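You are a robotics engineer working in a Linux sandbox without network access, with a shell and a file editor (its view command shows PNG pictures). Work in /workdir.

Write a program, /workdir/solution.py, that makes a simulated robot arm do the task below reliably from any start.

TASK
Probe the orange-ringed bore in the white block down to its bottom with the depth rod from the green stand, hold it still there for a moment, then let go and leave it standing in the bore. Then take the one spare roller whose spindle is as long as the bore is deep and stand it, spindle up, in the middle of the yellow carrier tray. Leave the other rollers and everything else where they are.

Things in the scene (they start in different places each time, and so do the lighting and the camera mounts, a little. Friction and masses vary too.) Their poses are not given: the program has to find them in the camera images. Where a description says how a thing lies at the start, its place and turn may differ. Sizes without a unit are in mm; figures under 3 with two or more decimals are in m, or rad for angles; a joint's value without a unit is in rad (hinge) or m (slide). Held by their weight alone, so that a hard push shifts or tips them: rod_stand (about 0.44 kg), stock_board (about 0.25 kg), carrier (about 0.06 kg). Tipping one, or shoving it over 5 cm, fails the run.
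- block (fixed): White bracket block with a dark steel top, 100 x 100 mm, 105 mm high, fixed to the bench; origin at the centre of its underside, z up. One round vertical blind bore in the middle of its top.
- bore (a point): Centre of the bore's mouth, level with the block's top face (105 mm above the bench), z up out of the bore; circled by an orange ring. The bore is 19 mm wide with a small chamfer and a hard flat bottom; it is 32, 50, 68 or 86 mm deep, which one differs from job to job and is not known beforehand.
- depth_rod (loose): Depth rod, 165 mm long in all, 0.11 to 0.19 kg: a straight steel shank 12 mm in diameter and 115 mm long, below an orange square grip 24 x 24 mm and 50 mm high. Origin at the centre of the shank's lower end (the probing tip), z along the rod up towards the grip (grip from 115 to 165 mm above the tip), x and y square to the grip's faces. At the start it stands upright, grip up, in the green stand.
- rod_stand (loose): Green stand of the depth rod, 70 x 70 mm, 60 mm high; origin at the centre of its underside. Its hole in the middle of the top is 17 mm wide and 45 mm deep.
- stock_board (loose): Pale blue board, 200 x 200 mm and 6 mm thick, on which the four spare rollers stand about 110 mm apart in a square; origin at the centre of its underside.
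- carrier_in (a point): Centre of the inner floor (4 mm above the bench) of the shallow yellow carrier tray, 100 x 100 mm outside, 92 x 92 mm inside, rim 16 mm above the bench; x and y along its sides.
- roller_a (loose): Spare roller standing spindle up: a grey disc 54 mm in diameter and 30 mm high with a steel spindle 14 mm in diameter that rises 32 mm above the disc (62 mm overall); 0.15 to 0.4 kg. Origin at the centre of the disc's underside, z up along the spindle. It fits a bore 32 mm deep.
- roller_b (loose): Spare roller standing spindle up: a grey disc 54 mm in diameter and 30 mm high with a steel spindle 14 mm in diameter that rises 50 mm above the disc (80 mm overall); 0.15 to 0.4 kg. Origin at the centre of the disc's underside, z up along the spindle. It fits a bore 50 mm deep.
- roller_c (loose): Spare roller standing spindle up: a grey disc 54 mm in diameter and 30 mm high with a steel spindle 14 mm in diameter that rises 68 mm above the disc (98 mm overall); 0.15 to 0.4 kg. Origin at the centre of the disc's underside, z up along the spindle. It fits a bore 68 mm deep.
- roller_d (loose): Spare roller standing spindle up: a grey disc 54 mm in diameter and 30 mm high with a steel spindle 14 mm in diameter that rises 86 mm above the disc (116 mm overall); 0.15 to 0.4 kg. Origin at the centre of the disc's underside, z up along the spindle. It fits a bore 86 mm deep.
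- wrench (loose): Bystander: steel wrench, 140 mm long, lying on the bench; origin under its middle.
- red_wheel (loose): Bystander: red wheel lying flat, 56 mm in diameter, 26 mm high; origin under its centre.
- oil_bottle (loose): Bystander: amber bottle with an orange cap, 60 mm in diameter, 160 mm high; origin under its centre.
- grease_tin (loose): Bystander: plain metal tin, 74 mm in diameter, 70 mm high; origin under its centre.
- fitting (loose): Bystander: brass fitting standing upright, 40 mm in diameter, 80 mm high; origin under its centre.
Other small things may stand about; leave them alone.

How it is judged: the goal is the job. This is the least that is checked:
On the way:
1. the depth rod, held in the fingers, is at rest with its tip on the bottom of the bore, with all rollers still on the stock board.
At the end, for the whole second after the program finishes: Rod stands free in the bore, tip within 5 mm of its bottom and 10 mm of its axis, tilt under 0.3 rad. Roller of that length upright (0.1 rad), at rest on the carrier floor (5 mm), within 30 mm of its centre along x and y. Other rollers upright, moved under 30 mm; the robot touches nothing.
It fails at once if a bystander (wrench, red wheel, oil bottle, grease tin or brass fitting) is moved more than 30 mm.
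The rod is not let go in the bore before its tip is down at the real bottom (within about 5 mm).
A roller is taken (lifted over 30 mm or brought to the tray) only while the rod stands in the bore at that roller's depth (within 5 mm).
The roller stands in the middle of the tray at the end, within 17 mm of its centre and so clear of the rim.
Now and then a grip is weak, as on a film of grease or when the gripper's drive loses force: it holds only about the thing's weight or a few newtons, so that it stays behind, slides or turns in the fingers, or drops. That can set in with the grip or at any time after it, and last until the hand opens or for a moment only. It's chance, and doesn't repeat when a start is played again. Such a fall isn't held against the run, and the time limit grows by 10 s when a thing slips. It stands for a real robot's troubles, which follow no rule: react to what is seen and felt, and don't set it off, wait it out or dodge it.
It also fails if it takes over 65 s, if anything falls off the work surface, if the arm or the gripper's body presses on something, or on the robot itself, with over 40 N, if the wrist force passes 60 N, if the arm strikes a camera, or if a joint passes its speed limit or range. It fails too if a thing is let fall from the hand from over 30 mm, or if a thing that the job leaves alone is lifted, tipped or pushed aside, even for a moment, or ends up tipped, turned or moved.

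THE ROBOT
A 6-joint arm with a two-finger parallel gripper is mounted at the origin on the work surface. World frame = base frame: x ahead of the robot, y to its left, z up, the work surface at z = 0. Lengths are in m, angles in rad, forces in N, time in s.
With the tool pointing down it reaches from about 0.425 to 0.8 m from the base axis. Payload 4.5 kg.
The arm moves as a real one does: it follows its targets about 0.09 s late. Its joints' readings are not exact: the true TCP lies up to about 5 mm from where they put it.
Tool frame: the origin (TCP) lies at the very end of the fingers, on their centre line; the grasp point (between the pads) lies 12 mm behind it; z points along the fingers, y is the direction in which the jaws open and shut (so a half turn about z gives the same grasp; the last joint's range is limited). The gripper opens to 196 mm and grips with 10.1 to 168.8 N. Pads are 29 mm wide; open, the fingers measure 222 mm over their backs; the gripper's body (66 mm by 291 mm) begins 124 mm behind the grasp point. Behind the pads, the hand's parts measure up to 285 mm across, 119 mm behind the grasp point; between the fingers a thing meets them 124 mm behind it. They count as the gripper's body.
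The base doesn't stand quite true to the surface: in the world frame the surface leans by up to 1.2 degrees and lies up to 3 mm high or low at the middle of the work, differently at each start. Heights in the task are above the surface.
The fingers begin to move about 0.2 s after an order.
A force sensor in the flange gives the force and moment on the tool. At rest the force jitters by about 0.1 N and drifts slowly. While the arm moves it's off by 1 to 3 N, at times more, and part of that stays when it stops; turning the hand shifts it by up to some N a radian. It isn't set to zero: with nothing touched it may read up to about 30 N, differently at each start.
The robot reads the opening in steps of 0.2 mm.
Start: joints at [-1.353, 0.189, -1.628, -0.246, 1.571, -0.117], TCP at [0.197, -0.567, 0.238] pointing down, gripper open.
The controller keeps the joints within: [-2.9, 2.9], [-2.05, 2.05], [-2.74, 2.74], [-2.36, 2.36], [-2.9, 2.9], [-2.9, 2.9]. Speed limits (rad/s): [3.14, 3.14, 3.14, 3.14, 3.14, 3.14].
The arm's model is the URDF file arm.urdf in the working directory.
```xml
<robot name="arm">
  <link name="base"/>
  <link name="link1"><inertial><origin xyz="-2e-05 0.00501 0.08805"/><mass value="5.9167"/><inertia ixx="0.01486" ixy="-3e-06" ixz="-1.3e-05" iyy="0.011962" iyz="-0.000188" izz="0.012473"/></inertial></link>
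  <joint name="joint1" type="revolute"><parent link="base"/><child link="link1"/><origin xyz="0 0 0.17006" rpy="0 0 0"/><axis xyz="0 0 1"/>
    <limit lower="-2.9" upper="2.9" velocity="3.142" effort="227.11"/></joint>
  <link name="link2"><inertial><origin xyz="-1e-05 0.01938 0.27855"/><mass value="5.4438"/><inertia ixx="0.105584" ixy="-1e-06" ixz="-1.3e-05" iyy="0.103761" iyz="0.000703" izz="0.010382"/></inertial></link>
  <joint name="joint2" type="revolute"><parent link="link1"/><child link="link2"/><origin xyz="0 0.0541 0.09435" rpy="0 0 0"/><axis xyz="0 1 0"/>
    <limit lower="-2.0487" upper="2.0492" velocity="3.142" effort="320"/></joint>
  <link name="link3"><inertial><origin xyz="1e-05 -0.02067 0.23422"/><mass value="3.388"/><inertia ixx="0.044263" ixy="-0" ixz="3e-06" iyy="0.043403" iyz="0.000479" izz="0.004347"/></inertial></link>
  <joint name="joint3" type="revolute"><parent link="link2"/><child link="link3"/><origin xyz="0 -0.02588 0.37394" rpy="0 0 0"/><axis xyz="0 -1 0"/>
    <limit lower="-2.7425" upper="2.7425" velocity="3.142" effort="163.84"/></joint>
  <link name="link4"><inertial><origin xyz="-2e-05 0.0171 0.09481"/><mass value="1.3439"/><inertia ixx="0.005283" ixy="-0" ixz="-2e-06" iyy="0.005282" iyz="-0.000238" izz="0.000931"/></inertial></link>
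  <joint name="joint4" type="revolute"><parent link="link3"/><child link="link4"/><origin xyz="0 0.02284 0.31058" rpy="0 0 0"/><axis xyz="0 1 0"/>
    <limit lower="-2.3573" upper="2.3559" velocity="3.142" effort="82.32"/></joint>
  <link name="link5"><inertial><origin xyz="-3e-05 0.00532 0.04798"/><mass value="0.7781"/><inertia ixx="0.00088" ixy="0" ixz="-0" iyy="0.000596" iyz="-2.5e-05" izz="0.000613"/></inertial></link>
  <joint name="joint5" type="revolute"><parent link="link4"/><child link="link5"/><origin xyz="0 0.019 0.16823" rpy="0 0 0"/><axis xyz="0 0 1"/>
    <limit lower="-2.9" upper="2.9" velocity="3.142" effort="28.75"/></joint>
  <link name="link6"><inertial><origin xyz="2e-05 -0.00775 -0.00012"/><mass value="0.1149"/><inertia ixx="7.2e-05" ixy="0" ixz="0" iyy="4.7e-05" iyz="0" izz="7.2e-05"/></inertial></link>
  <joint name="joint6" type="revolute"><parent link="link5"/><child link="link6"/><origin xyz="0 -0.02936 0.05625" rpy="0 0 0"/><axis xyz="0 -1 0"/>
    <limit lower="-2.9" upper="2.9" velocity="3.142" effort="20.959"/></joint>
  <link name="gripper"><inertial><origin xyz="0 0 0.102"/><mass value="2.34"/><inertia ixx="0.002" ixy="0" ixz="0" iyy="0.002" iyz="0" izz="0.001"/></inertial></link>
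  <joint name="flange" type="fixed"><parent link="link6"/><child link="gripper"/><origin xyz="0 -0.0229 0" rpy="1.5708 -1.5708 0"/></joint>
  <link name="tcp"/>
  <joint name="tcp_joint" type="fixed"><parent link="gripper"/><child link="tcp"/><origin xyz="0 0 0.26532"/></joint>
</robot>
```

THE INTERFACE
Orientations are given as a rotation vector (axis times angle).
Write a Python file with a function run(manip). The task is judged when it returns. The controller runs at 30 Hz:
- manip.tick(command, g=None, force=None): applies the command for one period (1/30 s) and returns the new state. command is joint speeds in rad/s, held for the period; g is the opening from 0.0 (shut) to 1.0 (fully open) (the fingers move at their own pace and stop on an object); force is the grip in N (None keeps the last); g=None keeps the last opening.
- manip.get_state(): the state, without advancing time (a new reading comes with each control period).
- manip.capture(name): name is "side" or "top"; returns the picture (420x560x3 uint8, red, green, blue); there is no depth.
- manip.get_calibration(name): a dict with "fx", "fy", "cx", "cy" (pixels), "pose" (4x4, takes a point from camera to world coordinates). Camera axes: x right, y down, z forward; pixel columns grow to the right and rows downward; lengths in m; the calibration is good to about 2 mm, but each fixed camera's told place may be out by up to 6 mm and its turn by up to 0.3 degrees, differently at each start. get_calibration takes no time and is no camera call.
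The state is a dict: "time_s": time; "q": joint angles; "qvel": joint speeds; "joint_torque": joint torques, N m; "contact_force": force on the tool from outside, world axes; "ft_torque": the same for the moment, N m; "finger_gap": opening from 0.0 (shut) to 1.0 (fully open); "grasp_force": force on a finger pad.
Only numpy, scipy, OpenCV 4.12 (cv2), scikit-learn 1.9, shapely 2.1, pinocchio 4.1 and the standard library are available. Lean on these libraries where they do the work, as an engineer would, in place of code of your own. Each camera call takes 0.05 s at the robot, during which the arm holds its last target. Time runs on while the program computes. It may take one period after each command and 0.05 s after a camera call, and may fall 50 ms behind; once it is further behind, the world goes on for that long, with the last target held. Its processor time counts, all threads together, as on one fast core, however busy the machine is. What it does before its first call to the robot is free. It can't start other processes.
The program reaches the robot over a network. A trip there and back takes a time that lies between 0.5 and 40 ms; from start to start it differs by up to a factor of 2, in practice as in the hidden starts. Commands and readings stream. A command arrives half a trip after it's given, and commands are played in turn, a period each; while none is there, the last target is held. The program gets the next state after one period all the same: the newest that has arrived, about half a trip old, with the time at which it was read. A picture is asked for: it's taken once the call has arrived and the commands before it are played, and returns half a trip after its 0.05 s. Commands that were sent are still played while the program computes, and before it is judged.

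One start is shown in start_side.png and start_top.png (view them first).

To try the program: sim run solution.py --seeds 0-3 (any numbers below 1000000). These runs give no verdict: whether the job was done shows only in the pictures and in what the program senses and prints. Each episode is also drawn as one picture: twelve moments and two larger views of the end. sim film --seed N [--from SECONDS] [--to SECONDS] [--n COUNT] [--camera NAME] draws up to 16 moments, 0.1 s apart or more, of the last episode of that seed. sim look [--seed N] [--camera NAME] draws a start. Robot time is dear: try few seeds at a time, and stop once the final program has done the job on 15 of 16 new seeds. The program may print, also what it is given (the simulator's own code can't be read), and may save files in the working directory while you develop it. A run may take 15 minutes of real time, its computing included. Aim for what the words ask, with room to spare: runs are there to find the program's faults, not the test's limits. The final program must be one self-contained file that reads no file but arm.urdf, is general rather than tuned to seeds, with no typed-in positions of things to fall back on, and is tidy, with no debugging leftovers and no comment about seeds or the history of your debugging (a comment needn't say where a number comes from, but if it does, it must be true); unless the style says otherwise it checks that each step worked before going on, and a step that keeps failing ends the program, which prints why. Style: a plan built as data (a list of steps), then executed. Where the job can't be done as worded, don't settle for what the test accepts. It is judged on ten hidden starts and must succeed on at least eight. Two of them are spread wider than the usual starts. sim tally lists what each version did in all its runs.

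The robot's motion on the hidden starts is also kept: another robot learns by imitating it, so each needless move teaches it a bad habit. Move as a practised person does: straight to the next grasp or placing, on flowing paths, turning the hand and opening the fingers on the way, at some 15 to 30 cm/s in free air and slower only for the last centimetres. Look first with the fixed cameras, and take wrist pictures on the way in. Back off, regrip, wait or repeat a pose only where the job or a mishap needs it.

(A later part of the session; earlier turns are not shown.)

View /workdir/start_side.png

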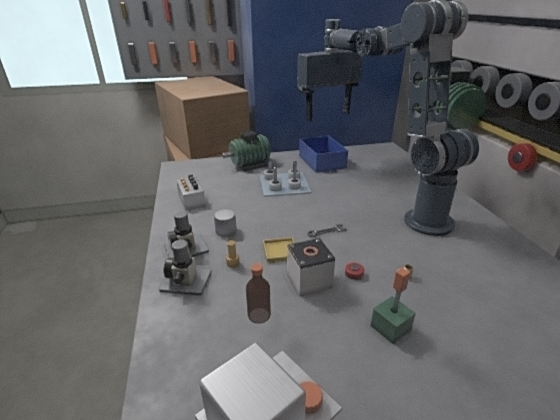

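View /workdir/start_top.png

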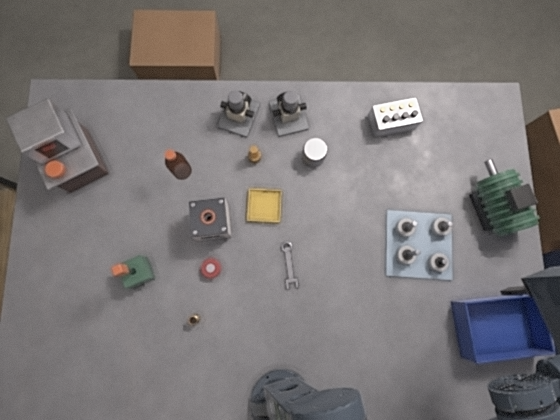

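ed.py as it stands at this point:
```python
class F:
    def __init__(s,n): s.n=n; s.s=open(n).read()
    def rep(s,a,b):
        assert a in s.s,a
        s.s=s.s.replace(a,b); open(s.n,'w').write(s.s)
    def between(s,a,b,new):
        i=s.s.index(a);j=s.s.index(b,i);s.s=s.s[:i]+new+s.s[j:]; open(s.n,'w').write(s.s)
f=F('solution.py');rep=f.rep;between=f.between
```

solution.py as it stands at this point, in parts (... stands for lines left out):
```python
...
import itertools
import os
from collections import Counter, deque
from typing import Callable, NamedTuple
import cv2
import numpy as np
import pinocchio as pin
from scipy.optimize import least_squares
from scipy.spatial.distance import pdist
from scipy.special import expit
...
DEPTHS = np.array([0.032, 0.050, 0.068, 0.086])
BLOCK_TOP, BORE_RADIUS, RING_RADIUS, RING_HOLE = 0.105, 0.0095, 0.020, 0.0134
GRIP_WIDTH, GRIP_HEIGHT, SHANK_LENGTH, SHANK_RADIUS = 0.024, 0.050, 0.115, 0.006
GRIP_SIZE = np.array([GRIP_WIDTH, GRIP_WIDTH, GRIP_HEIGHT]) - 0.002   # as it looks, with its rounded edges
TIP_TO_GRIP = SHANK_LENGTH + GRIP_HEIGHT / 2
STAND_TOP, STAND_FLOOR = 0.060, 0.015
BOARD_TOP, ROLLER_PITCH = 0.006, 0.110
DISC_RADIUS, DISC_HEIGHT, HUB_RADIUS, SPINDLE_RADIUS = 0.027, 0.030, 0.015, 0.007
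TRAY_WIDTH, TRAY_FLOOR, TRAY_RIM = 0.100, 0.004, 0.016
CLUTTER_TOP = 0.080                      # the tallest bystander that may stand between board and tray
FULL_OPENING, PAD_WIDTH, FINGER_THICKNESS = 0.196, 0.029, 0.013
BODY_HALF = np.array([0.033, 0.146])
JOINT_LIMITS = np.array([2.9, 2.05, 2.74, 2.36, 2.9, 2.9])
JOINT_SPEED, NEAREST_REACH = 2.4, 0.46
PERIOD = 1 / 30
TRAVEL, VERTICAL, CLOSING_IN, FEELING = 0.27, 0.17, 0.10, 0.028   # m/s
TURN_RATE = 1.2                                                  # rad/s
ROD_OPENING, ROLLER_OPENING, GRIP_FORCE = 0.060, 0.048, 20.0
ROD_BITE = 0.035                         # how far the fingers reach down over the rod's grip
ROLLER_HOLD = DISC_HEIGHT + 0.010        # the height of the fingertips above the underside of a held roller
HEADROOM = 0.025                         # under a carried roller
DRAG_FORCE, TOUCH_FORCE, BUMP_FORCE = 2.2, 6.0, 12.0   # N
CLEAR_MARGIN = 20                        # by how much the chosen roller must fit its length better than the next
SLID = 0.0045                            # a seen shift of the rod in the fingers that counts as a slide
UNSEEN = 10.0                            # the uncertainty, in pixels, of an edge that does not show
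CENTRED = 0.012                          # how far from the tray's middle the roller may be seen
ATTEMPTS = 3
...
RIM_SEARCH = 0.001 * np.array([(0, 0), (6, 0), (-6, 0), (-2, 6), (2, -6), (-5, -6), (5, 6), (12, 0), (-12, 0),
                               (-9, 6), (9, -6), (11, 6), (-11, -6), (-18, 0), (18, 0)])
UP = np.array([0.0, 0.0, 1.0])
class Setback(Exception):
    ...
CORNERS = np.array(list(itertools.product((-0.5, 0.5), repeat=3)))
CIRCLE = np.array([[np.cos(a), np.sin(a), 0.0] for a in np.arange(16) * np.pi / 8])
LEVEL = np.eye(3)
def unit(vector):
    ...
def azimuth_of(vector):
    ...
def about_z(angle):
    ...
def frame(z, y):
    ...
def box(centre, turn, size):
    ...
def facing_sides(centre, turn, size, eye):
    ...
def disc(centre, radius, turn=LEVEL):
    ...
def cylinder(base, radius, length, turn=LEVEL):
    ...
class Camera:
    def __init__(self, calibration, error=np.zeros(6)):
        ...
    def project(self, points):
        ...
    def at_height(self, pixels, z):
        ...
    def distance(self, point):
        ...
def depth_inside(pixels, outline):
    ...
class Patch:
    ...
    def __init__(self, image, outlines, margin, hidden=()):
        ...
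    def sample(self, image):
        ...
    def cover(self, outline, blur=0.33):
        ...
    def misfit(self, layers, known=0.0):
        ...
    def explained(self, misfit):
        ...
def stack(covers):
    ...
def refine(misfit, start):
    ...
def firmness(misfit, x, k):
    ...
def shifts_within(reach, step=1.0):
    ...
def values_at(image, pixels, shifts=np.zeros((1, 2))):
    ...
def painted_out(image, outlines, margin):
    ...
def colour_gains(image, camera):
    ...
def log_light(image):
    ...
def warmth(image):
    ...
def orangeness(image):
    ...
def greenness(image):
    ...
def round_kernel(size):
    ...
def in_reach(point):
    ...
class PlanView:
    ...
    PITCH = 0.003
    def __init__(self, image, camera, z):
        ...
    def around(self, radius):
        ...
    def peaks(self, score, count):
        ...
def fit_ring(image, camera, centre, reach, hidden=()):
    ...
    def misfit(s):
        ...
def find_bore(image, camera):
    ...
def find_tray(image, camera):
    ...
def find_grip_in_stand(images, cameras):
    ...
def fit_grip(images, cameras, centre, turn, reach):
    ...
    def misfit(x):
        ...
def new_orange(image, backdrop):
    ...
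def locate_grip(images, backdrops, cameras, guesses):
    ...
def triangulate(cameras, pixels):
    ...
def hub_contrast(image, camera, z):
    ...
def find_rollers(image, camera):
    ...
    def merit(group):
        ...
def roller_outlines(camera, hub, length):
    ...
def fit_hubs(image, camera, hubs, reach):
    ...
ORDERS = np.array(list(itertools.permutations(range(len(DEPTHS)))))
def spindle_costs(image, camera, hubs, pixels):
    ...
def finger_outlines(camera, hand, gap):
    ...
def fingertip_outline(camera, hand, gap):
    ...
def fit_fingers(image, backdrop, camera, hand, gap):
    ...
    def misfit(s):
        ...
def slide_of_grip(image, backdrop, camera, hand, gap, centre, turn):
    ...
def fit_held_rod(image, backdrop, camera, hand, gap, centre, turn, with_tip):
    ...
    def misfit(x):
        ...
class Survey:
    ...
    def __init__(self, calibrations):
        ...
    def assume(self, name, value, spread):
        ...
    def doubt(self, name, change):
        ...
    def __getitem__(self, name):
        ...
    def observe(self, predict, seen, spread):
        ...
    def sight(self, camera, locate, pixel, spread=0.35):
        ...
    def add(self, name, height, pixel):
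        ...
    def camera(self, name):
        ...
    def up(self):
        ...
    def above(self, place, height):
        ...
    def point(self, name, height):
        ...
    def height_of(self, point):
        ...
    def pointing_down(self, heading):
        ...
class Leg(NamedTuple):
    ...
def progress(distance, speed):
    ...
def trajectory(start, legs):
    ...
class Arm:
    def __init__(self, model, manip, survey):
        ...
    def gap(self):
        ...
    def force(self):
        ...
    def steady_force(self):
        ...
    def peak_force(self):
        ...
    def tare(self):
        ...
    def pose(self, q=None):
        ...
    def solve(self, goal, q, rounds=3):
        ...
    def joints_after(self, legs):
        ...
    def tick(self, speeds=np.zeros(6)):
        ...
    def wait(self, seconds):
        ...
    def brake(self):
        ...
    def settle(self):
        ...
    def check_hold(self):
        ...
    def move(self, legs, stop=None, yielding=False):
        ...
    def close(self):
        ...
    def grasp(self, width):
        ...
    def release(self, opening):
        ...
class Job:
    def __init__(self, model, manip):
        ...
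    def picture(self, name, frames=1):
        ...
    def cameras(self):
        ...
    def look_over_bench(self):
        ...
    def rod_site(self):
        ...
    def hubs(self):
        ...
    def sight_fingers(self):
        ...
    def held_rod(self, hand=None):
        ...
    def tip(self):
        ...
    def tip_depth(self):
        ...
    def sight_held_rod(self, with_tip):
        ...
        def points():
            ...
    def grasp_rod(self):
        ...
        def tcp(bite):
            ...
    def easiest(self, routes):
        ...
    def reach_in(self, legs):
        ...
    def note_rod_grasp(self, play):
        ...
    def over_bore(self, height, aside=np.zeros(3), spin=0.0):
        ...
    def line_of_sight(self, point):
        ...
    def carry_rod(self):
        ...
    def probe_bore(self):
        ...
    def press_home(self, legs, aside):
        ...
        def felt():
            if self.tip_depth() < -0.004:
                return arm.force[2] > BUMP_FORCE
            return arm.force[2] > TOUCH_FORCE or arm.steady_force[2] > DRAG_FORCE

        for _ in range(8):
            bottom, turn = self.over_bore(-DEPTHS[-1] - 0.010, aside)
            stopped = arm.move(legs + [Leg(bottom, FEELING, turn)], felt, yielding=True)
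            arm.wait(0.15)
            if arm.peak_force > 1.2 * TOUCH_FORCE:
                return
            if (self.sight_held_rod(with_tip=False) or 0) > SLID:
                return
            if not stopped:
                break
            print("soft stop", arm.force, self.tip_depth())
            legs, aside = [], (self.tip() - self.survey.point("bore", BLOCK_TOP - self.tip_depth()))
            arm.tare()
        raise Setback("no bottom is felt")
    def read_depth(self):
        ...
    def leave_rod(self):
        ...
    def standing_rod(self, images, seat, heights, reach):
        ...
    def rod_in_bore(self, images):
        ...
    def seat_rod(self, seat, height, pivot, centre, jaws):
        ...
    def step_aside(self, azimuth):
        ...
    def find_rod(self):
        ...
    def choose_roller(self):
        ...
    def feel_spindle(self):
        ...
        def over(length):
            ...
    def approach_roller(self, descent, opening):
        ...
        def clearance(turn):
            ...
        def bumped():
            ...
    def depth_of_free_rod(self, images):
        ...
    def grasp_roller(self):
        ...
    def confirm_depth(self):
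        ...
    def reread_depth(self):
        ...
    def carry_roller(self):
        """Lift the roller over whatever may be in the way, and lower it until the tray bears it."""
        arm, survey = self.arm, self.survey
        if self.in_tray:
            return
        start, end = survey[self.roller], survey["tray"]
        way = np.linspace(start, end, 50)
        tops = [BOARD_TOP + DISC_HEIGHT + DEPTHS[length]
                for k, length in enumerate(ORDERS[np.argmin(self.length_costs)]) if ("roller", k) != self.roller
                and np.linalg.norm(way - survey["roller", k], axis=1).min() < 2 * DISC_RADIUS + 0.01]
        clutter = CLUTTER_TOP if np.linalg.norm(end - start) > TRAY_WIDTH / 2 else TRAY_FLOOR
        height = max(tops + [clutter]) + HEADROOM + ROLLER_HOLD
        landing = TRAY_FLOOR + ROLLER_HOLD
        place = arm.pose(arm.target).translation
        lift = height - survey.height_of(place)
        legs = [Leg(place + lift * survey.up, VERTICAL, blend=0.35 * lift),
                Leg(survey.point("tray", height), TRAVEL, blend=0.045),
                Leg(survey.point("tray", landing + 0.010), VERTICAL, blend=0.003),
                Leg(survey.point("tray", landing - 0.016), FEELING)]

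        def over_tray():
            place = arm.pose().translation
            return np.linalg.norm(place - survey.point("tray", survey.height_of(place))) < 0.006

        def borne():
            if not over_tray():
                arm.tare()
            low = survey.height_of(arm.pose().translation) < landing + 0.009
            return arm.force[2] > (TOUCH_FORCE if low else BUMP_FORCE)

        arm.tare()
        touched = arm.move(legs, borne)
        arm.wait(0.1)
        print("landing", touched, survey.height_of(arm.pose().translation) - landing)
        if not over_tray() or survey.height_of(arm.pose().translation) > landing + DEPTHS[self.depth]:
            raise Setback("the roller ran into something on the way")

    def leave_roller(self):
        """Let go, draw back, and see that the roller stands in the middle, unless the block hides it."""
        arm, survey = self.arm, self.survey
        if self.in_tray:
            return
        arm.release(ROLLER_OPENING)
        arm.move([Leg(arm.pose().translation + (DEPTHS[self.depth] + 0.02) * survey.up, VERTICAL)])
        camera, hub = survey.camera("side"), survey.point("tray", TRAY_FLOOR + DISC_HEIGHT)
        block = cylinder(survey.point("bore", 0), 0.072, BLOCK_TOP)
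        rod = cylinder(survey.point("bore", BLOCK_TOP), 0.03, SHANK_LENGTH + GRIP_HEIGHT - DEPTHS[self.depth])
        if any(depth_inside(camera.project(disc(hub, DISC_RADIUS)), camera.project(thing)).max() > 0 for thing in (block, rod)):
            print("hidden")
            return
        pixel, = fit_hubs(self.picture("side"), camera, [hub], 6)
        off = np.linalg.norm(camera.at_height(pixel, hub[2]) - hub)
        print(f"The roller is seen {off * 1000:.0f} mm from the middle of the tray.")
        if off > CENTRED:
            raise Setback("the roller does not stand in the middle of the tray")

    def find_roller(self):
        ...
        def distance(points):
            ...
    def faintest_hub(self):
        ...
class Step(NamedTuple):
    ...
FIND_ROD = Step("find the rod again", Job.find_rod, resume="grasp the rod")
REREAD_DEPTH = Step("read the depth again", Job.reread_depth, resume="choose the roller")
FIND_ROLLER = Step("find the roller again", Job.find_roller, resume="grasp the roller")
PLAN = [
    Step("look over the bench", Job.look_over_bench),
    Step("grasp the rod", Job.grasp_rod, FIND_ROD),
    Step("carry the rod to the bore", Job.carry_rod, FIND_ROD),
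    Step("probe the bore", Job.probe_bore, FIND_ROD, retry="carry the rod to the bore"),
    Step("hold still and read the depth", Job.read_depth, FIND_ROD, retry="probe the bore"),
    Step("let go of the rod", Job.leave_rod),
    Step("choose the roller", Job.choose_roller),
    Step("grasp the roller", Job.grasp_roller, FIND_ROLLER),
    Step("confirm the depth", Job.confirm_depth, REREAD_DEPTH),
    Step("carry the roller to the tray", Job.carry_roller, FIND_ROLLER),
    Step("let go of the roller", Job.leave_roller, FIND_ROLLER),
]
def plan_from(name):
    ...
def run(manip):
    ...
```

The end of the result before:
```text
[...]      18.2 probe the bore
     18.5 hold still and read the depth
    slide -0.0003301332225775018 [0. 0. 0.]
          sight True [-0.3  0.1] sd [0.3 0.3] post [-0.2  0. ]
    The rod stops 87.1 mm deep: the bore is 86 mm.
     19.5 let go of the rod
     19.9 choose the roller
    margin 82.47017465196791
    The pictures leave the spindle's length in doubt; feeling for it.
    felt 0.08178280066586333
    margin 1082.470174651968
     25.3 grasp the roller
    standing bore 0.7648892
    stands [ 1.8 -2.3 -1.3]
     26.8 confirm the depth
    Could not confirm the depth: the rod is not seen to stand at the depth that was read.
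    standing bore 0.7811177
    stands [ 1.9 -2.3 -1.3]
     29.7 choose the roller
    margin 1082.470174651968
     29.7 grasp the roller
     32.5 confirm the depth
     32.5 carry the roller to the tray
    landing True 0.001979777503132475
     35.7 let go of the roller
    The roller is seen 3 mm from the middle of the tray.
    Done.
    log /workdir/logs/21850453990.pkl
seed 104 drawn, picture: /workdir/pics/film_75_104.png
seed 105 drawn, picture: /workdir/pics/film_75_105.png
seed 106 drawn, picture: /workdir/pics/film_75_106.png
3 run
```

```bash
cd /workdir; cp solution.py debug_version.py; python - <<'E'
import re
from ed import *
f.s=re.sub(r'''\n *print\(["'](slide|soft stop|standing|refind|margin|felt|stands|landing|roller)["'].*''','',f.s)
rep('print("hidden")','print("The roller was felt to land in the tray; the block hides it from the side camera.")')
rep("        touched = arm.move(legs, borne)","        arm.move(legs, borne)")
rep('''            if (self.sight_held_rod(with_tip=False) or 0) > SLID:
                return
''','''            slide = self.sight_held_rod(with_tip=False) or 0.0
            if slide > SLID:
                return
''')
rep('''            legs, aside = [], (self.tip() - self.survey.point("bore", BLOCK_TOP - self.tip_depth()))
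            arm.tare()
''','''            legs, aside = [], self.tip() - self.survey.point("bore", BLOCK_TOP - self.tip_depth())
            if slide > -SLID:            # nothing has moved, so the drag was the sensor's drift
                arm.tare()
''')
rep("import os\n","")
E
sed -n '/^# -* the steps of the job/,$p' solution.py; awk 'length>120{print FILENAME": "FNR": "length}' solution.py; wc -l solution.py
```

```text
# ---------------------------------------------------------------- the steps of the job

class Job:
    def __init__(self, model, manip):
        self.manip = manip
        self.survey = Survey({name: manip.get_calibration(name) for name in ("top", "side")})
        self.arm = Arm(model, manip, self.survey)
        self.gains, self.first_pictures, self.hub_pixels = {}, {}, {}
        self.backdrops = {}              # the first pictures with the rod painted out
        self.rod_seat = None             # (thing, height): where on the bench the free rod's grip belongs
        self.rod_turn = None             # the free rod's axes
        self.rod_in_hand = None          # its axes in the tool frame, as grasped
        self.depth = None                # index into DEPTHS
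        self.roller = None               # the chosen roller's name in the survey
        self.length_costs = None         # one for each of ORDERS
        self.depth_confirmed = self.regrasped = self.in_tray = False
        self.departure = []              # legs that free the hand, to be flown at the start of the next move

    # -- seeing

    def picture(self, name, frames=1):
        image = np.mean([self.manip.capture(name) for _ in range(frames)], 0, dtype=np.float32)
        if name not in self.gains:
            self.gains[name] = colour_gains(image, self.survey.camera(name))
        return image * self.gains[name]

    def cameras(self):
        return {name: self.survey.camera(name) for name in ("top", "side")}

    def look_over_bench(self):
        survey = self.survey
        images = self.first_pictures = {name: self.picture(name, 3) for name in ("top", "side")}
        cameras = self.cameras()

        height = STAND_FLOOR + TIP_TO_GRIP
        pixels, spin, orange = fit_grip(images, cameras, find_grip_in_stand(images, cameras), LEVEL, {"top": 3, "side": 10})
        if orange < 0.2:
            raise Setback("the rod's grip is not clearly seen")
        survey.add("stand", height, pixels["top"])
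        survey.sight("side", lambda: survey.point("stand", height), pixels["side"])
        grip = box(survey.point("stand", height), about_z(spin), GRIP_SIZE)
        shank = cylinder(survey.point("stand", STAND_TOP), SHANK_RADIUS, height - STAND_TOP)
        for name, camera in self.cameras().items():
            self.backdrops[name] = painted_out(images[name], [camera.project(grip), camera.project(shank)], 2)

        survey.add("bore", BLOCK_TOP, find_bore(images["top"], cameras["top"]))
        try:
            side = survey.camera("side")
            pixel, quality = fit_ring(images["side"], side, survey.point("bore", BLOCK_TOP), 5, [side.project(grip)])
            if quality > 0.55:
                survey.sight("side", lambda: survey.point("bore", BLOCK_TOP), pixel, 0.3 if quality > 0.7 else 0.8)
        except Setback:
            print("The grip hides the ring from the side camera; the top camera alone places the bore.")

        height = BOARD_TOP + DISC_HEIGHT
        hubs = find_rollers(images["top"], cameras["top"])
        self.hub_pixels["top"] = fit_hubs(images["top"], cameras["top"], hubs, 0)
        for k, pixel in enumerate(self.hub_pixels["top"]):
            survey.add(("roller", k), height, pixel)
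        self.hub_pixels["side"] = fit_hubs(images["side"], survey.camera("side"), self.hubs(), 8)
        for k, pixel in enumerate(self.hub_pixels["side"]):
            survey.sight("side", lambda: survey.point(("roller", k), height), pixel, 0.6)

        survey.add("tray", TRAY_RIM, find_tray(images["top"], cameras["top"]))
        survey.assume("rod", np.zeros(3), 0.0005)
        self.rod_seat, self.rod_turn = ("stand", STAND_FLOOR + TIP_TO_GRIP), frame(survey.up, about_z(spin)[:, 1])

    def rod_site(self):
        """The centre of the free rod's grip."""
        return self.survey.point(*self.rod_seat) + self.survey["rod"]

    def hubs(self):
        return [self.survey.point(("roller", k), BOARD_TOP + DISC_HEIGHT) for k in range(len(DEPTHS))]

    def sight_fingers(self):
        arm, image = self.arm, self.picture("side")
        pixel, spread = fit_fingers(image, self.backdrops["side"], self.survey.camera("side"), arm.pose(), arm.gap)
        self.survey.sight("side", lambda: arm.pose().translation, pixel, spread)

    def held_rod(self, hand=None):
        """The held rod's pose, with its origin at the grip's centre."""
        held = self.survey["held"]
        return (hand or self.arm.pose()) * pin.SE3(self.rod_in_hand @ pin.exp3(np.r_[held[3:], 0]), held[:3])

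    def tip(self):
        return self.held_rod().act(-TIP_TO_GRIP * UP)

    def tip_depth(self):
        return BLOCK_TOP - self.survey.height_of(self.tip())

    def sight_held_rod(self, with_tip):
        """Measure how the rod sits in the fingers. Returns how far it has slid up, or None if it is not seen."""
        arm, survey, image = self.arm, self.survey, self.picture("side", 2)
        camera, hand, rod = survey.camera("side"), arm.pose(), self.held_rod()
        view = image, self.backdrops["side"], camera, hand, arm.gap
        slide = slide_of_grip(*view, rod.translation, rod.rotation)
        if slide is None:
            print("The grip is not to be seen between the fingers; going by feel.")
            return None
        centre = rod.act(slide * UP) if abs(slide) > 0.007 else rod.translation
        pixels, spread = fit_held_rod(*view, centre, rod.rotation, with_tip)
        metre = (camera.project(rod.act(0.01 * UP)) - camera.project(rod.translation)) / 0.01
        slide = (pixels[0] - camera.project(rod.translation)) @ metre / (metre @ metre)
        axis = self.rod_in_hand[:, 2]
        if abs(slide) > (0.008 if with_tip else SLID):
            print(f"The rod has slid by {slide * 1000:.0f} mm in the fingers.")
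            survey["held"][:3] += slide * axis
            survey.doubt("held", [0, 0, 0, 0, 0.03])
        if not with_tip or abs(slide) > 0.008:
            survey.doubt("held", [*(0.003 * axis), 0, 0])

        def points():
            return np.array([self.held_rod().translation, self.tip(), arm.pose().translation][:len(pixels)])

        if not survey.sight("side", points, pixels, spread):
            survey.assume("held", survey["held"].copy(), [0.003, 0.001, 0.004, 0.04, 0.05])
            survey.sight("side", points, pixels, spread)
        return slide

    # -- the rod

    def grasp_rod(self):
        arm, survey = self.arm, self.survey
        sight_line = self.line_of_sight(self.rod_site())
        turns = [frame(-self.rod_turn[:, 2], self.rod_turn @ about_z(k * np.pi / 2)[:, 1]) for k in range(4)]
        turns = sorted(turns, key=lambda turn: abs(turn[:, 1] @ sight_line))[:2]   # jaws across the line of sight

        def tcp(bite):
            return self.rod_site() + (GRIP_HEIGHT / 2 - bite) * self.rod_turn[:, 2]

        arm.opening = ROD_OPENING
        arm.move(self.easiest([[Leg(tcp(-0.025), TRAVEL, turn)] for turn in turns]))
        arm.settle()
        self.sight_fingers()
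        self.reach_in([Leg(tcp(ROD_BITE), CLOSING_IN)])
        arm.grasp(GRIP_WIDTH)
        self.note_rod_grasp(0.0025)

    def easiest(self, routes):
        """The route within the joints' limits that turns the last joint least."""
        ends = [(self.arm.joints_after(route), route) for route in routes]
        ends = [(abs(q[5] - self.arm.target[5]), k, route) for k, (q, route) in enumerate(ends) if q is not None]
        if not ends:
            raise Setback("the place is out of the arm's reach")
        return min(ends)[2]

    def reach_in(self, legs):
        self.arm.tare()
        if self.arm.move(legs, stop=lambda: self.arm.force[2] > BUMP_FORCE):
            raise Setback("the fingers bumped into something")

    def note_rod_grasp(self, play):
        """The pads centre and square the grip between them, and leave it as it stood in the other directions."""
        arm, survey = self.arm, self.survey
        arm.target = np.array(arm.state["q"])
        hand = arm.pose()
        self.rod_in_hand = frame(hand.rotation.T @ self.rod_turn[:, 2] * (1, 0, 1), np.array([0.0, 1.0, 0.0]))
        survey.assume("held", np.r_[hand.actInv(self.rod_site()) * (1, 0, 1), 0, 0], [0.02, 0.0007, 0.02, 0.025, 0.01])
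        survey.observe(lambda: arm.pose().actInv(self.rod_site()) - survey["held"][:3], np.zeros(3), [0.0005, 2 * play, 0.001])

    def over_bore(self, height, aside=np.zeros(3), spin=0.0):
        """The hand's place and turn that hold the rod square to the block, its tip this high over the mouth."""
        hand, up = self.arm.pose(self.arm.target), self.survey.up
        rod = self.held_rod(hand)
        righting = pin.exp3(spin * up) @ pin.Quaternion.FromTwoVectors(rod.rotation[:, 2], up).matrix()
        centre = self.survey.point("bore", BLOCK_TOP + height + TIP_TO_GRIP) + aside
        return centre + righting @ (hand.translation - rod.translation), righting @ hand.rotation

    def line_of_sight(self, point):
        """The level direction in which the side camera looks at a point."""
        return unit((point - self.survey.camera("side").place) * (1, 1, 0))

    def carry_rod(self):
        """Lift and carry so high that the tip clears stand and block even if the grip slides to the fingertips."""
        arm, survey = self.arm, self.survey
        if self.rod_seat[0] == "bore":
            return
        height = ROD_BITE + 0.003
        jaws, along = arm.pose().rotation[:, 1], self.line_of_sight(survey.point("bore", 0))
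        spin = np.arctan((jaws @ along) / (np.cross(along, jaws) @ UP))   # shows the camera the grip between the fingers
        place, turn = self.over_bore(height, spin=spin)
        lift = max(0.0, height + self.tip_depth())
        arm.move([Leg(arm.pose().translation + lift * survey.up, VERTICAL, blend=0.04), Leg(place, TRAVEL, turn)])
        arm.settle()
        self.sight_held_rod(with_tip=True)

    def probe_bore(self):
        """Feel for the bottom. Where the tip lands on the rim instead, try the places round about."""
        arm, survey = self.arm, self.survey
        along = self.line_of_sight(survey.point("bore", 0))
        across = np.cross(along, UP)
        arm.tare()
        if self.tip_depth() > DEPTHS[0] / 2:
            self.press_home([], np.zeros(3))
            return
        for far, sideways in RIM_SEARCH:
            aside = far * along + sideways * across
            entry, turn = self.over_bore(0.005, aside)
            legs = [Leg(entry, CLOSING_IN, turn, blend=0.003)]
            if self.tip_depth() > -0.004:
                rise = (self.tip_depth() + 0.005) * survey.up
                arm.move([Leg(arm.pose().translation + rise, CLOSING_IN)])
                arm.tare()
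            self.press_home(legs, aside)
            if self.tip_depth() > DEPTHS[0] / 2:
                return
            print("The tip came down on the rim of the bore.")
        raise Setback("the tip does not find the bore")

    def press_home(self, legs, aside):
        """Go down until the rod bears on something: firmly, or lightly while it slides up a weak grip."""
        arm = self.arm

        def felt():
            if self.tip_depth() < -0.004:
                return arm.force[2] > BUMP_FORCE
            return arm.force[2] > TOUCH_FORCE or arm.steady_force[2] > DRAG_FORCE

        for _ in range(8):
            bottom, turn = self.over_bore(-DEPTHS[-1] - 0.010, aside)
            stopped = arm.move(legs + [Leg(bottom, FEELING, turn)], felt, yielding=True)
            arm.wait(0.15)
            if arm.peak_force > 1.2 * TOUCH_FORCE:
                return
            slide = self.sight_held_rod(with_tip=False) or 0.0
            if slide > SLID:
                return
            if not stopped:
                break
            legs, aside = [], self.tip() - self.survey.point("bore", BLOCK_TOP - self.tip_depth())
            if slide > -SLID:            # nothing has moved, so the drag was the sensor's drift
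                arm.tare()
        raise Setback("no bottom is felt")

    def read_depth(self):
        """Hold the rod still on the bottom, and read the depth from where its grip is seen to be."""
        arm, survey = self.arm, self.survey
        arm.wait(0.1)
        self.sight_held_rod(with_tip=False)
        if self.length_costs is None:
            self.length_costs = sum(spindle_costs(self.first_pictures[name], camera, self.hubs(), self.hub_pixels[name])
                                    for name, camera in self.cameras().items())
        arm.wait(0.7)
        arm.check_hold()
        depth = self.tip_depth()
        self.depth = np.argmin(np.abs(DEPTHS - depth))
        if abs(depth - DEPTHS[self.depth]) > 0.006:
            raise Setback(f"the rod has stopped {depth * 1000:.0f} mm deep, where no bottom can be")
        print(f"The rod stops {depth * 1000:.1f} mm deep: the bore is {DEPTHS[self.depth] * 1000:.0f} mm.")
        survey.observe(lambda: self.tip() - survey.point("bore", BLOCK_TOP - DEPTHS[self.depth]),
                       np.zeros(3), [0.0025, 0.0025, 0.001])

    def leave_rod(self):
        arm = self.arm
        hand = arm.pose()
        top = self.held_rod().act(GRIP_HEIGHT / 2 * UP)
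        clear = hand.rotation[:, 2] @ (hand.translation - top) + 0.045
        arm.release(ROD_OPENING)
        self.departure = [Leg(hand.translation - clear * hand.rotation[:, 2], VERTICAL, blend=0.035)]

    def standing_rod(self, images, seat, heights, reach):
        """The centre and spin of the grip, if it is seen above the stand or the bore."""
        guesses = np.array([self.survey.point(seat, height) + (*shift, 0)
                            for height in heights for shift in shifts_within(reach, 0.005)])
        cameras = self.cameras()
        centre, orange = locate_grip(images, self.backdrops, cameras, guesses)
        if orange < 0.28:
            return None
        pixels, spin, _ = fit_grip(images, cameras, centre, LEVEL, {"top": 2, "side": 2})
        return triangulate(cameras, pixels), spin

    def rod_in_bore(self, images):
        return self.standing_rod(images, "bore", BLOCK_TOP + TIP_TO_GRIP - np.arange(0.02, 0.1, 0.006), 0.035)

    def seat_rod(self, seat, height, pivot, centre, jaws):
        """Note a rod that stands in a hole, leaning from a pivot towards where its grip is seen."""
        survey = self.survey
        self.rod_seat, self.rod_turn = (seat, height), frame(centre - survey.point(seat, pivot), jaws)
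        survey.assume("rod", centre - survey.point(seat, height), 0.002)

    def step_aside(self, azimuth):
        """Take the empty hand out of the top camera's way."""
        arm, survey = self.arm, self.survey
        hand = arm.pose(arm.target)
        swing = azimuth - azimuth_of(hand.translation)
        jaws = about_z(swing) @ hand.rotation[:, 1]
        rise = max(0.0, 0.27 - hand.translation[2])
        arm.move([Leg(hand.translation + rise * UP, VERTICAL, blend=0.03),
                  Leg(0.55 * about_z(azimuth)[:, 0] + 0.27 * UP, TRAVEL, frame(-survey.up, jaws))])
        self.departure = []
        return {name: self.picture(name, 2) for name in ("top", "side")}

    def find_rod(self):
        """After a miss or a slip: the rod is in its stand, in the bore, or down on the bench."""
        arm, survey = self.arm, self.survey
        arm.release(ROD_OPENING)
        height, pivot = STAND_FLOOR + TIP_TO_GRIP, (STAND_FLOOR + STAND_TOP) / 2
        home, hand = survey.point("stand", height), arm.pose()
        if np.linalg.norm((hand.translation - home)[:2]) < 0.08:
            rise = (home - hand.translation)[2] + GRIP_HEIGHT
            if rise > 0.005:
                arm.move([Leg(hand.translation + rise * UP, VERTICAL)])
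            side = {"side": survey.camera("side")}
            pixels, _, orange = fit_grip({"side": self.picture("side", 2)}, side, home, self.rod_turn, {"side": 7})
            _, _, at_first = fit_grip(self.first_pictures, side, home, self.rod_turn, {"side": 2})
            centre = side["side"].at_height(pixels["side"], home[2])
            if orange > 0.75 * at_first and np.linalg.norm(centre - home) < 0.018:
                return self.seat_rod("stand", height, pivot, centre, self.rod_turn[:, 1])
        images = self.step_aside(azimuth_of(survey["bore"]) - 0.5)
        if found := self.rod_in_bore(images):
            centre, spin = found
            height = survey.height_of(centre)
            return self.seat_rod("bore", height, (height - TIP_TO_GRIP + BLOCK_TOP) / 2, centre, about_z(spin)[:, 1])
        if found := self.standing_rod(images, "stand", [height], 0.02):
            centre, spin = found
            return self.seat_rod("stand", height, pivot, centre, about_z(spin)[:, 1])
        raise Setback("the rod has fallen over")

    # -- the roller

    def choose_roller(self):
        """Go by the pictures; where they leave a doubt, feel how tall the likeliest spindle is."""
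        for _ in DEPTHS:
            costs = np.array([self.length_costs[ORDERS[:, k] == self.depth].min() for k in range(len(DEPTHS))])
            best, next_best = np.argsort(costs)[:2]
            self.roller = ("roller", best)
            if costs[next_best] - costs[best] > CLEAR_MARGIN:
                return
            print("The pictures leave the spindle's length in doubt; feeling for it.")
            self.length_costs = self.length_costs + 1e3 * (ORDERS[:, best] != self.feel_spindle())
        raise Setback("no roller of that length can be made out")

    def feel_spindle(self):
        arm, survey = self.arm, self.survey

        def over(length):
            return survey.point(self.roller, BOARD_TOP + DISC_HEIGHT + length)

        self.approach_roller([Leg(over(DEPTHS[-1] + 0.010), CLOSING_IN)], 0.0)
        arm.tare()
        if not arm.move([Leg(over(DEPTHS[0] - 0.010), FEELING)], lambda: arm.force[2] > TOUCH_FORCE):
            raise Setback("there is no spindle under the fingers")
        arm.wait(0.1)
        length = survey.height_of(arm.pose().translation) - BOARD_TOP - DISC_HEIGHT
        arm.move([Leg(over(length + 0.012), CLOSING_IN)])
        arm.release(ROLLER_OPENING)
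        self.departure = [Leg(over(DEPTHS[-1] + 0.030), VERTICAL, blend=0.01)]
        return np.argmin(np.abs(DEPTHS - length))

    def approach_roller(self, descent, opening):
        """Fly in over all spindles, with the hand turned so that its body stays clear of the standing rod."""
        arm, survey = self.arm, self.survey
        hand = arm.pose(arm.target)
        heading = azimuth_of(hand.rotation[:, 1])
        over = survey.point(self.roller, BOARD_TOP + DISC_HEIGHT + DEPTHS[-1] + 0.035)
        tray = survey.point("tray", BOARD_TOP + DISC_HEIGHT + DEPTHS[-1])

        def clearance(turn):
            offsets = np.array([survey.point("bore", 0) - place for place in (over, tray)]) @ turn[:, :2]
            return np.linalg.norm(np.maximum(np.abs(offsets) - BODY_HALF, 0), axis=1).min()

        if np.linalg.norm((hand.translation - over)[:2]) < 0.03:
            route = [Leg(survey.point(self.roller, survey.height_of(hand.translation)), CLOSING_IN, blend=0.005)] + descent
        else:
            for change in sorted(np.arange(-12, 13) * np.pi / 12, key=abs):
                turn = survey.pointing_down(heading + change)
                route = self.departure + [Leg(over, TRAVEL, turn, blend=0.045)] + descent
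                if clearance(turn) > 0.055 and arm.joints_after(route + [Leg(tray, TRAVEL)]) is not None:
                    break
            else:
                raise Setback("the roller is out of the arm's reach")
        self.departure = []

        def bumped():
            place = arm.pose().translation
            if np.linalg.norm((place - over)[:2]) < 0.15:
                arm.opening = opening
            if np.linalg.norm((place - over)[:2]) > 0.012:
                arm.tare()
            return arm.force[2] > BUMP_FORCE

        arm.tare()
        if arm.move(route, stop=bumped):
            raise Setback("the fingers bumped into something")

    def depth_of_free_rod(self, images):
        found = self.rod_in_bore(images)
        return found and BLOCK_TOP + TIP_TO_GRIP - self.survey.height_of(found[0])

    def grasp_roller(self):
        """While the fingers close, both cameras see whether the rod still stands at the depth that was read."""
        if self.in_tray:
            return
        self.approach_roller([Leg(self.survey.point(self.roller, BOARD_TOP + ROLLER_HOLD), VERTICAL)], ROLLER_OPENING)
        self.arm.close()
        if not self.depth_confirmed:
            seen = self.depth_of_free_rod({name: self.picture(name) for name in ("top", "side")})
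            self.depth_confirmed = seen is not None and abs(seen - DEPTHS[self.depth]) < 0.008
        self.arm.grasp(2 * SPINDLE_RADIUS)

    def confirm_depth(self):
        if not self.depth_confirmed:
            self.arm.release(ROLLER_OPENING)
            raise Setback("the rod is not seen to stand at the depth that was read")

    def reread_depth(self):
        """Read the depth from the standing rod, with the arm out of both cameras' way."""
        seen = self.depth_of_free_rod(self.step_aside(azimuth_of(self.survey[self.roller]) - 0.3))
        if seen is None or np.abs(DEPTHS - seen).min() > 0.007:
            raise Setback("the rod does not stand on the bottom of the bore")
        self.depth, self.depth_confirmed = np.argmin(np.abs(DEPTHS - seen)), True

    def carry_roller(self):
        """Lift the roller over whatever may be in the way, and lower it until the tray bears it."""
        arm, survey = self.arm, self.survey
        if self.in_tray:
            return
        start, end = survey[self.roller], survey["tray"]
        way = np.linspace(start, end, 50)
        tops = [BOARD_TOP + DISC_HEIGHT + DEPTHS[length]
                for k, length in enumerate(ORDERS[np.argmin(self.length_costs)]) if ("roller", k) != self.roller
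                and np.linalg.norm(way - survey["roller", k], axis=1).min() < 2 * DISC_RADIUS + 0.01]
        clutter = CLUTTER_TOP if np.linalg.norm(end - start) > TRAY_WIDTH / 2 else TRAY_FLOOR
        height = max(tops + [clutter]) + HEADROOM + ROLLER_HOLD
        landing = TRAY_FLOOR + ROLLER_HOLD
        place = arm.pose(arm.target).translation
        lift = height - survey.height_of(place)
        legs = [Leg(place + lift * survey.up, VERTICAL, blend=0.35 * lift),
                Leg(survey.point("tray", height), TRAVEL, blend=0.045),
                Leg(survey.point("tray", landing + 0.010), VERTICAL, blend=0.003),
                Leg(survey.point("tray", landing - 0.016), FEELING)]

        def over_tray():
            place = arm.pose().translation
            return np.linalg.norm(place - survey.point("tray", survey.height_of(place))) < 0.006

        def borne():
            if not over_tray():
                arm.tare()
            low = survey.height_of(arm.pose().translation) < landing + 0.009
            return arm.force[2] > (TOUCH_FORCE if low else BUMP_FORCE)

        arm.tare()
        arm.move(legs, borne)
        arm.wait(0.1)
        if not over_tray() or survey.height_of(arm.pose().translation) > landing + DEPTHS[self.depth]:
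            raise Setback("the roller ran into something on the way")

    def leave_roller(self):
        """Let go, draw back, and see that the roller stands in the middle, unless the block hides it."""
        arm, survey = self.arm, self.survey
        if self.in_tray:
            return
        arm.release(ROLLER_OPENING)
        arm.move([Leg(arm.pose().translation + (DEPTHS[self.depth] + 0.02) * survey.up, VERTICAL)])
        camera, hub = survey.camera("side"), survey.point("tray", TRAY_FLOOR + DISC_HEIGHT)
        block = cylinder(survey.point("bore", 0), 0.072, BLOCK_TOP)
        rod = cylinder(survey.point("bore", BLOCK_TOP), 0.03, SHANK_LENGTH + GRIP_HEIGHT - DEPTHS[self.depth])
        if any(depth_inside(camera.project(disc(hub, DISC_RADIUS)), camera.project(thing)).max() > 0 for thing in (block, rod)):
            print("The roller was felt to land in the tray; the block hides it from the side camera.")
            return
        pixel, = fit_hubs(self.picture("side"), camera, [hub], 6)
        off = np.linalg.norm(camera.at_height(pixel, hub[2]) - hub)
        print(f"The roller is seen {off * 1000:.0f} mm from the middle of the tray.")
        if off > CENTRED:
            raise Setback("the roller does not stand in the middle of the tray")

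    def find_roller(self):
        """After a miss or a slip. A roller that stayed behind at the lift is still where it stood."""
        arm, survey = self.arm, self.survey
        arm.release(ROLLER_OPENING)
        lift = arm.pose().translation - survey.point(self.roller, BOARD_TOP + ROLLER_HOLD)
        if np.linalg.norm(lift[:2]) < 0.03 and 0.01 < lift[2] < DEPTHS[self.depth] + 0.05 and not self.regrasped:
            self.regrasped = True
            return
        image = self.step_aside(0.75)["top"]
        camera, height = survey.camera("top"), TRAY_FLOOR + DISC_HEIGHT
        z = survey.point("tray", height)[2]
        plan, contrast = hub_contrast(image, camera, z)
        places = plan.places[..., :2]

        def distance(points):
            return np.linalg.norm(places[..., None, :] - points, axis=-1).min(-1)

        others = [survey["roller", k] for k in range(len(DEPTHS)) if ("roller", k) != self.roller]
        way = np.linspace(survey[self.roller], survey["tray"], 8)
        allowed = (distance(way) < 0.12) & (distance(others) > 1.6 * DISC_RADIUS) & (distance(survey["bore"]) > 0.08)
        (score, hub), = plan.peaks(contrast * allowed, 1)
        if score < 0.7 * self.faintest_hub():
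            raise Setback("the roller has fallen over")
        survey.add(self.roller, height, fit_hubs(image, camera, [hub], 1)[0])
        self.in_tray = np.linalg.norm(survey[self.roller] - survey["tray"]) < 0.7 * CENTRED

    def faintest_hub(self):
        plan, contrast = hub_contrast(self.first_pictures["top"], self.survey.camera("top"), BOARD_TOP + DISC_HEIGHT)
        pixels = self.survey.camera("top").project(plan.places)
        return min(contrast[np.linalg.norm(pixels - pixel, axis=-1) < 2].max() for pixel in self.hub_pixels["top"])


# ---------------------------------------------------------------- the plan

class Step(NamedTuple):
    name: str
    action: Callable
    search: "Step" = None                # what to do after a setback that leaves the hand empty
    resume: str = None                   # for a search: the step of the plan that follows it
    retry: str = None                    # the step to go back to after another setback, if not this one


FIND_ROD = Step("find the rod again", Job.find_rod, resume="grasp the rod")
REREAD_DEPTH = Step("read the depth again", Job.reread_depth, resume="choose the roller")
FIND_ROLLER = Step("find the roller again", Job.find_roller, resume="grasp the roller")

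PLAN = [
    Step("look over the bench", Job.look_over_bench),
    Step("grasp the rod", Job.grasp_rod, FIND_ROD),
    Step("carry the rod to the bore", Job.carry_rod, FIND_ROD),
    Step("probe the bore", Job.probe_bore, FIND_ROD, retry="carry the rod to the bore"),
    Step("hold still and read the depth", Job.read_depth, FIND_ROD, retry="probe the bore"),
    Step("let go of the rod", Job.leave_rod),
    Step("choose the roller", Job.choose_roller),
    Step("grasp the roller", Job.grasp_roller, FIND_ROLLER),
    Step("confirm the depth", Job.confirm_depth, REREAD_DEPTH),
    Step("carry the roller to the tray", Job.carry_roller, FIND_ROLLER),
    Step("let go of the roller", Job.leave_roller, FIND_ROLLER),
]


def plan_from(name):
    return PLAN[[step.name for step in PLAN].index(name):]


def run(manip):
    cv2.setNumThreads(1)
    job = Job(pin.buildModelFromUrdf("arm.urdf"), manip)
    steps, setbacks = list(PLAN), Counter()
    while steps:
        step, *steps = steps
        try:
            step.action(job)
        except Setback as setback:
            setbacks[step.name] += 1
            print(f"Could not {step.name}: {setback}.")
            if setbacks[step.name] >= ATTEMPTS:
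                print(f"Stopping: that step has failed {ATTEMPTS} times.")
                return
            if step.search and not job.arm.holding:
                steps = [step.search] + plan_from(step.search.resume)
            else:
                steps = plan_from(step.retry) if step.retry else [step] + steps
    print("Done.")
solution.py: 348: 123
solution.py: 506: 122
solution.py: 813: 124
solution.py: 936: 127
solution.py: 957: 121
solution.py: 1140: 123
solution.py: 1236: 128
1328 solution.py
```

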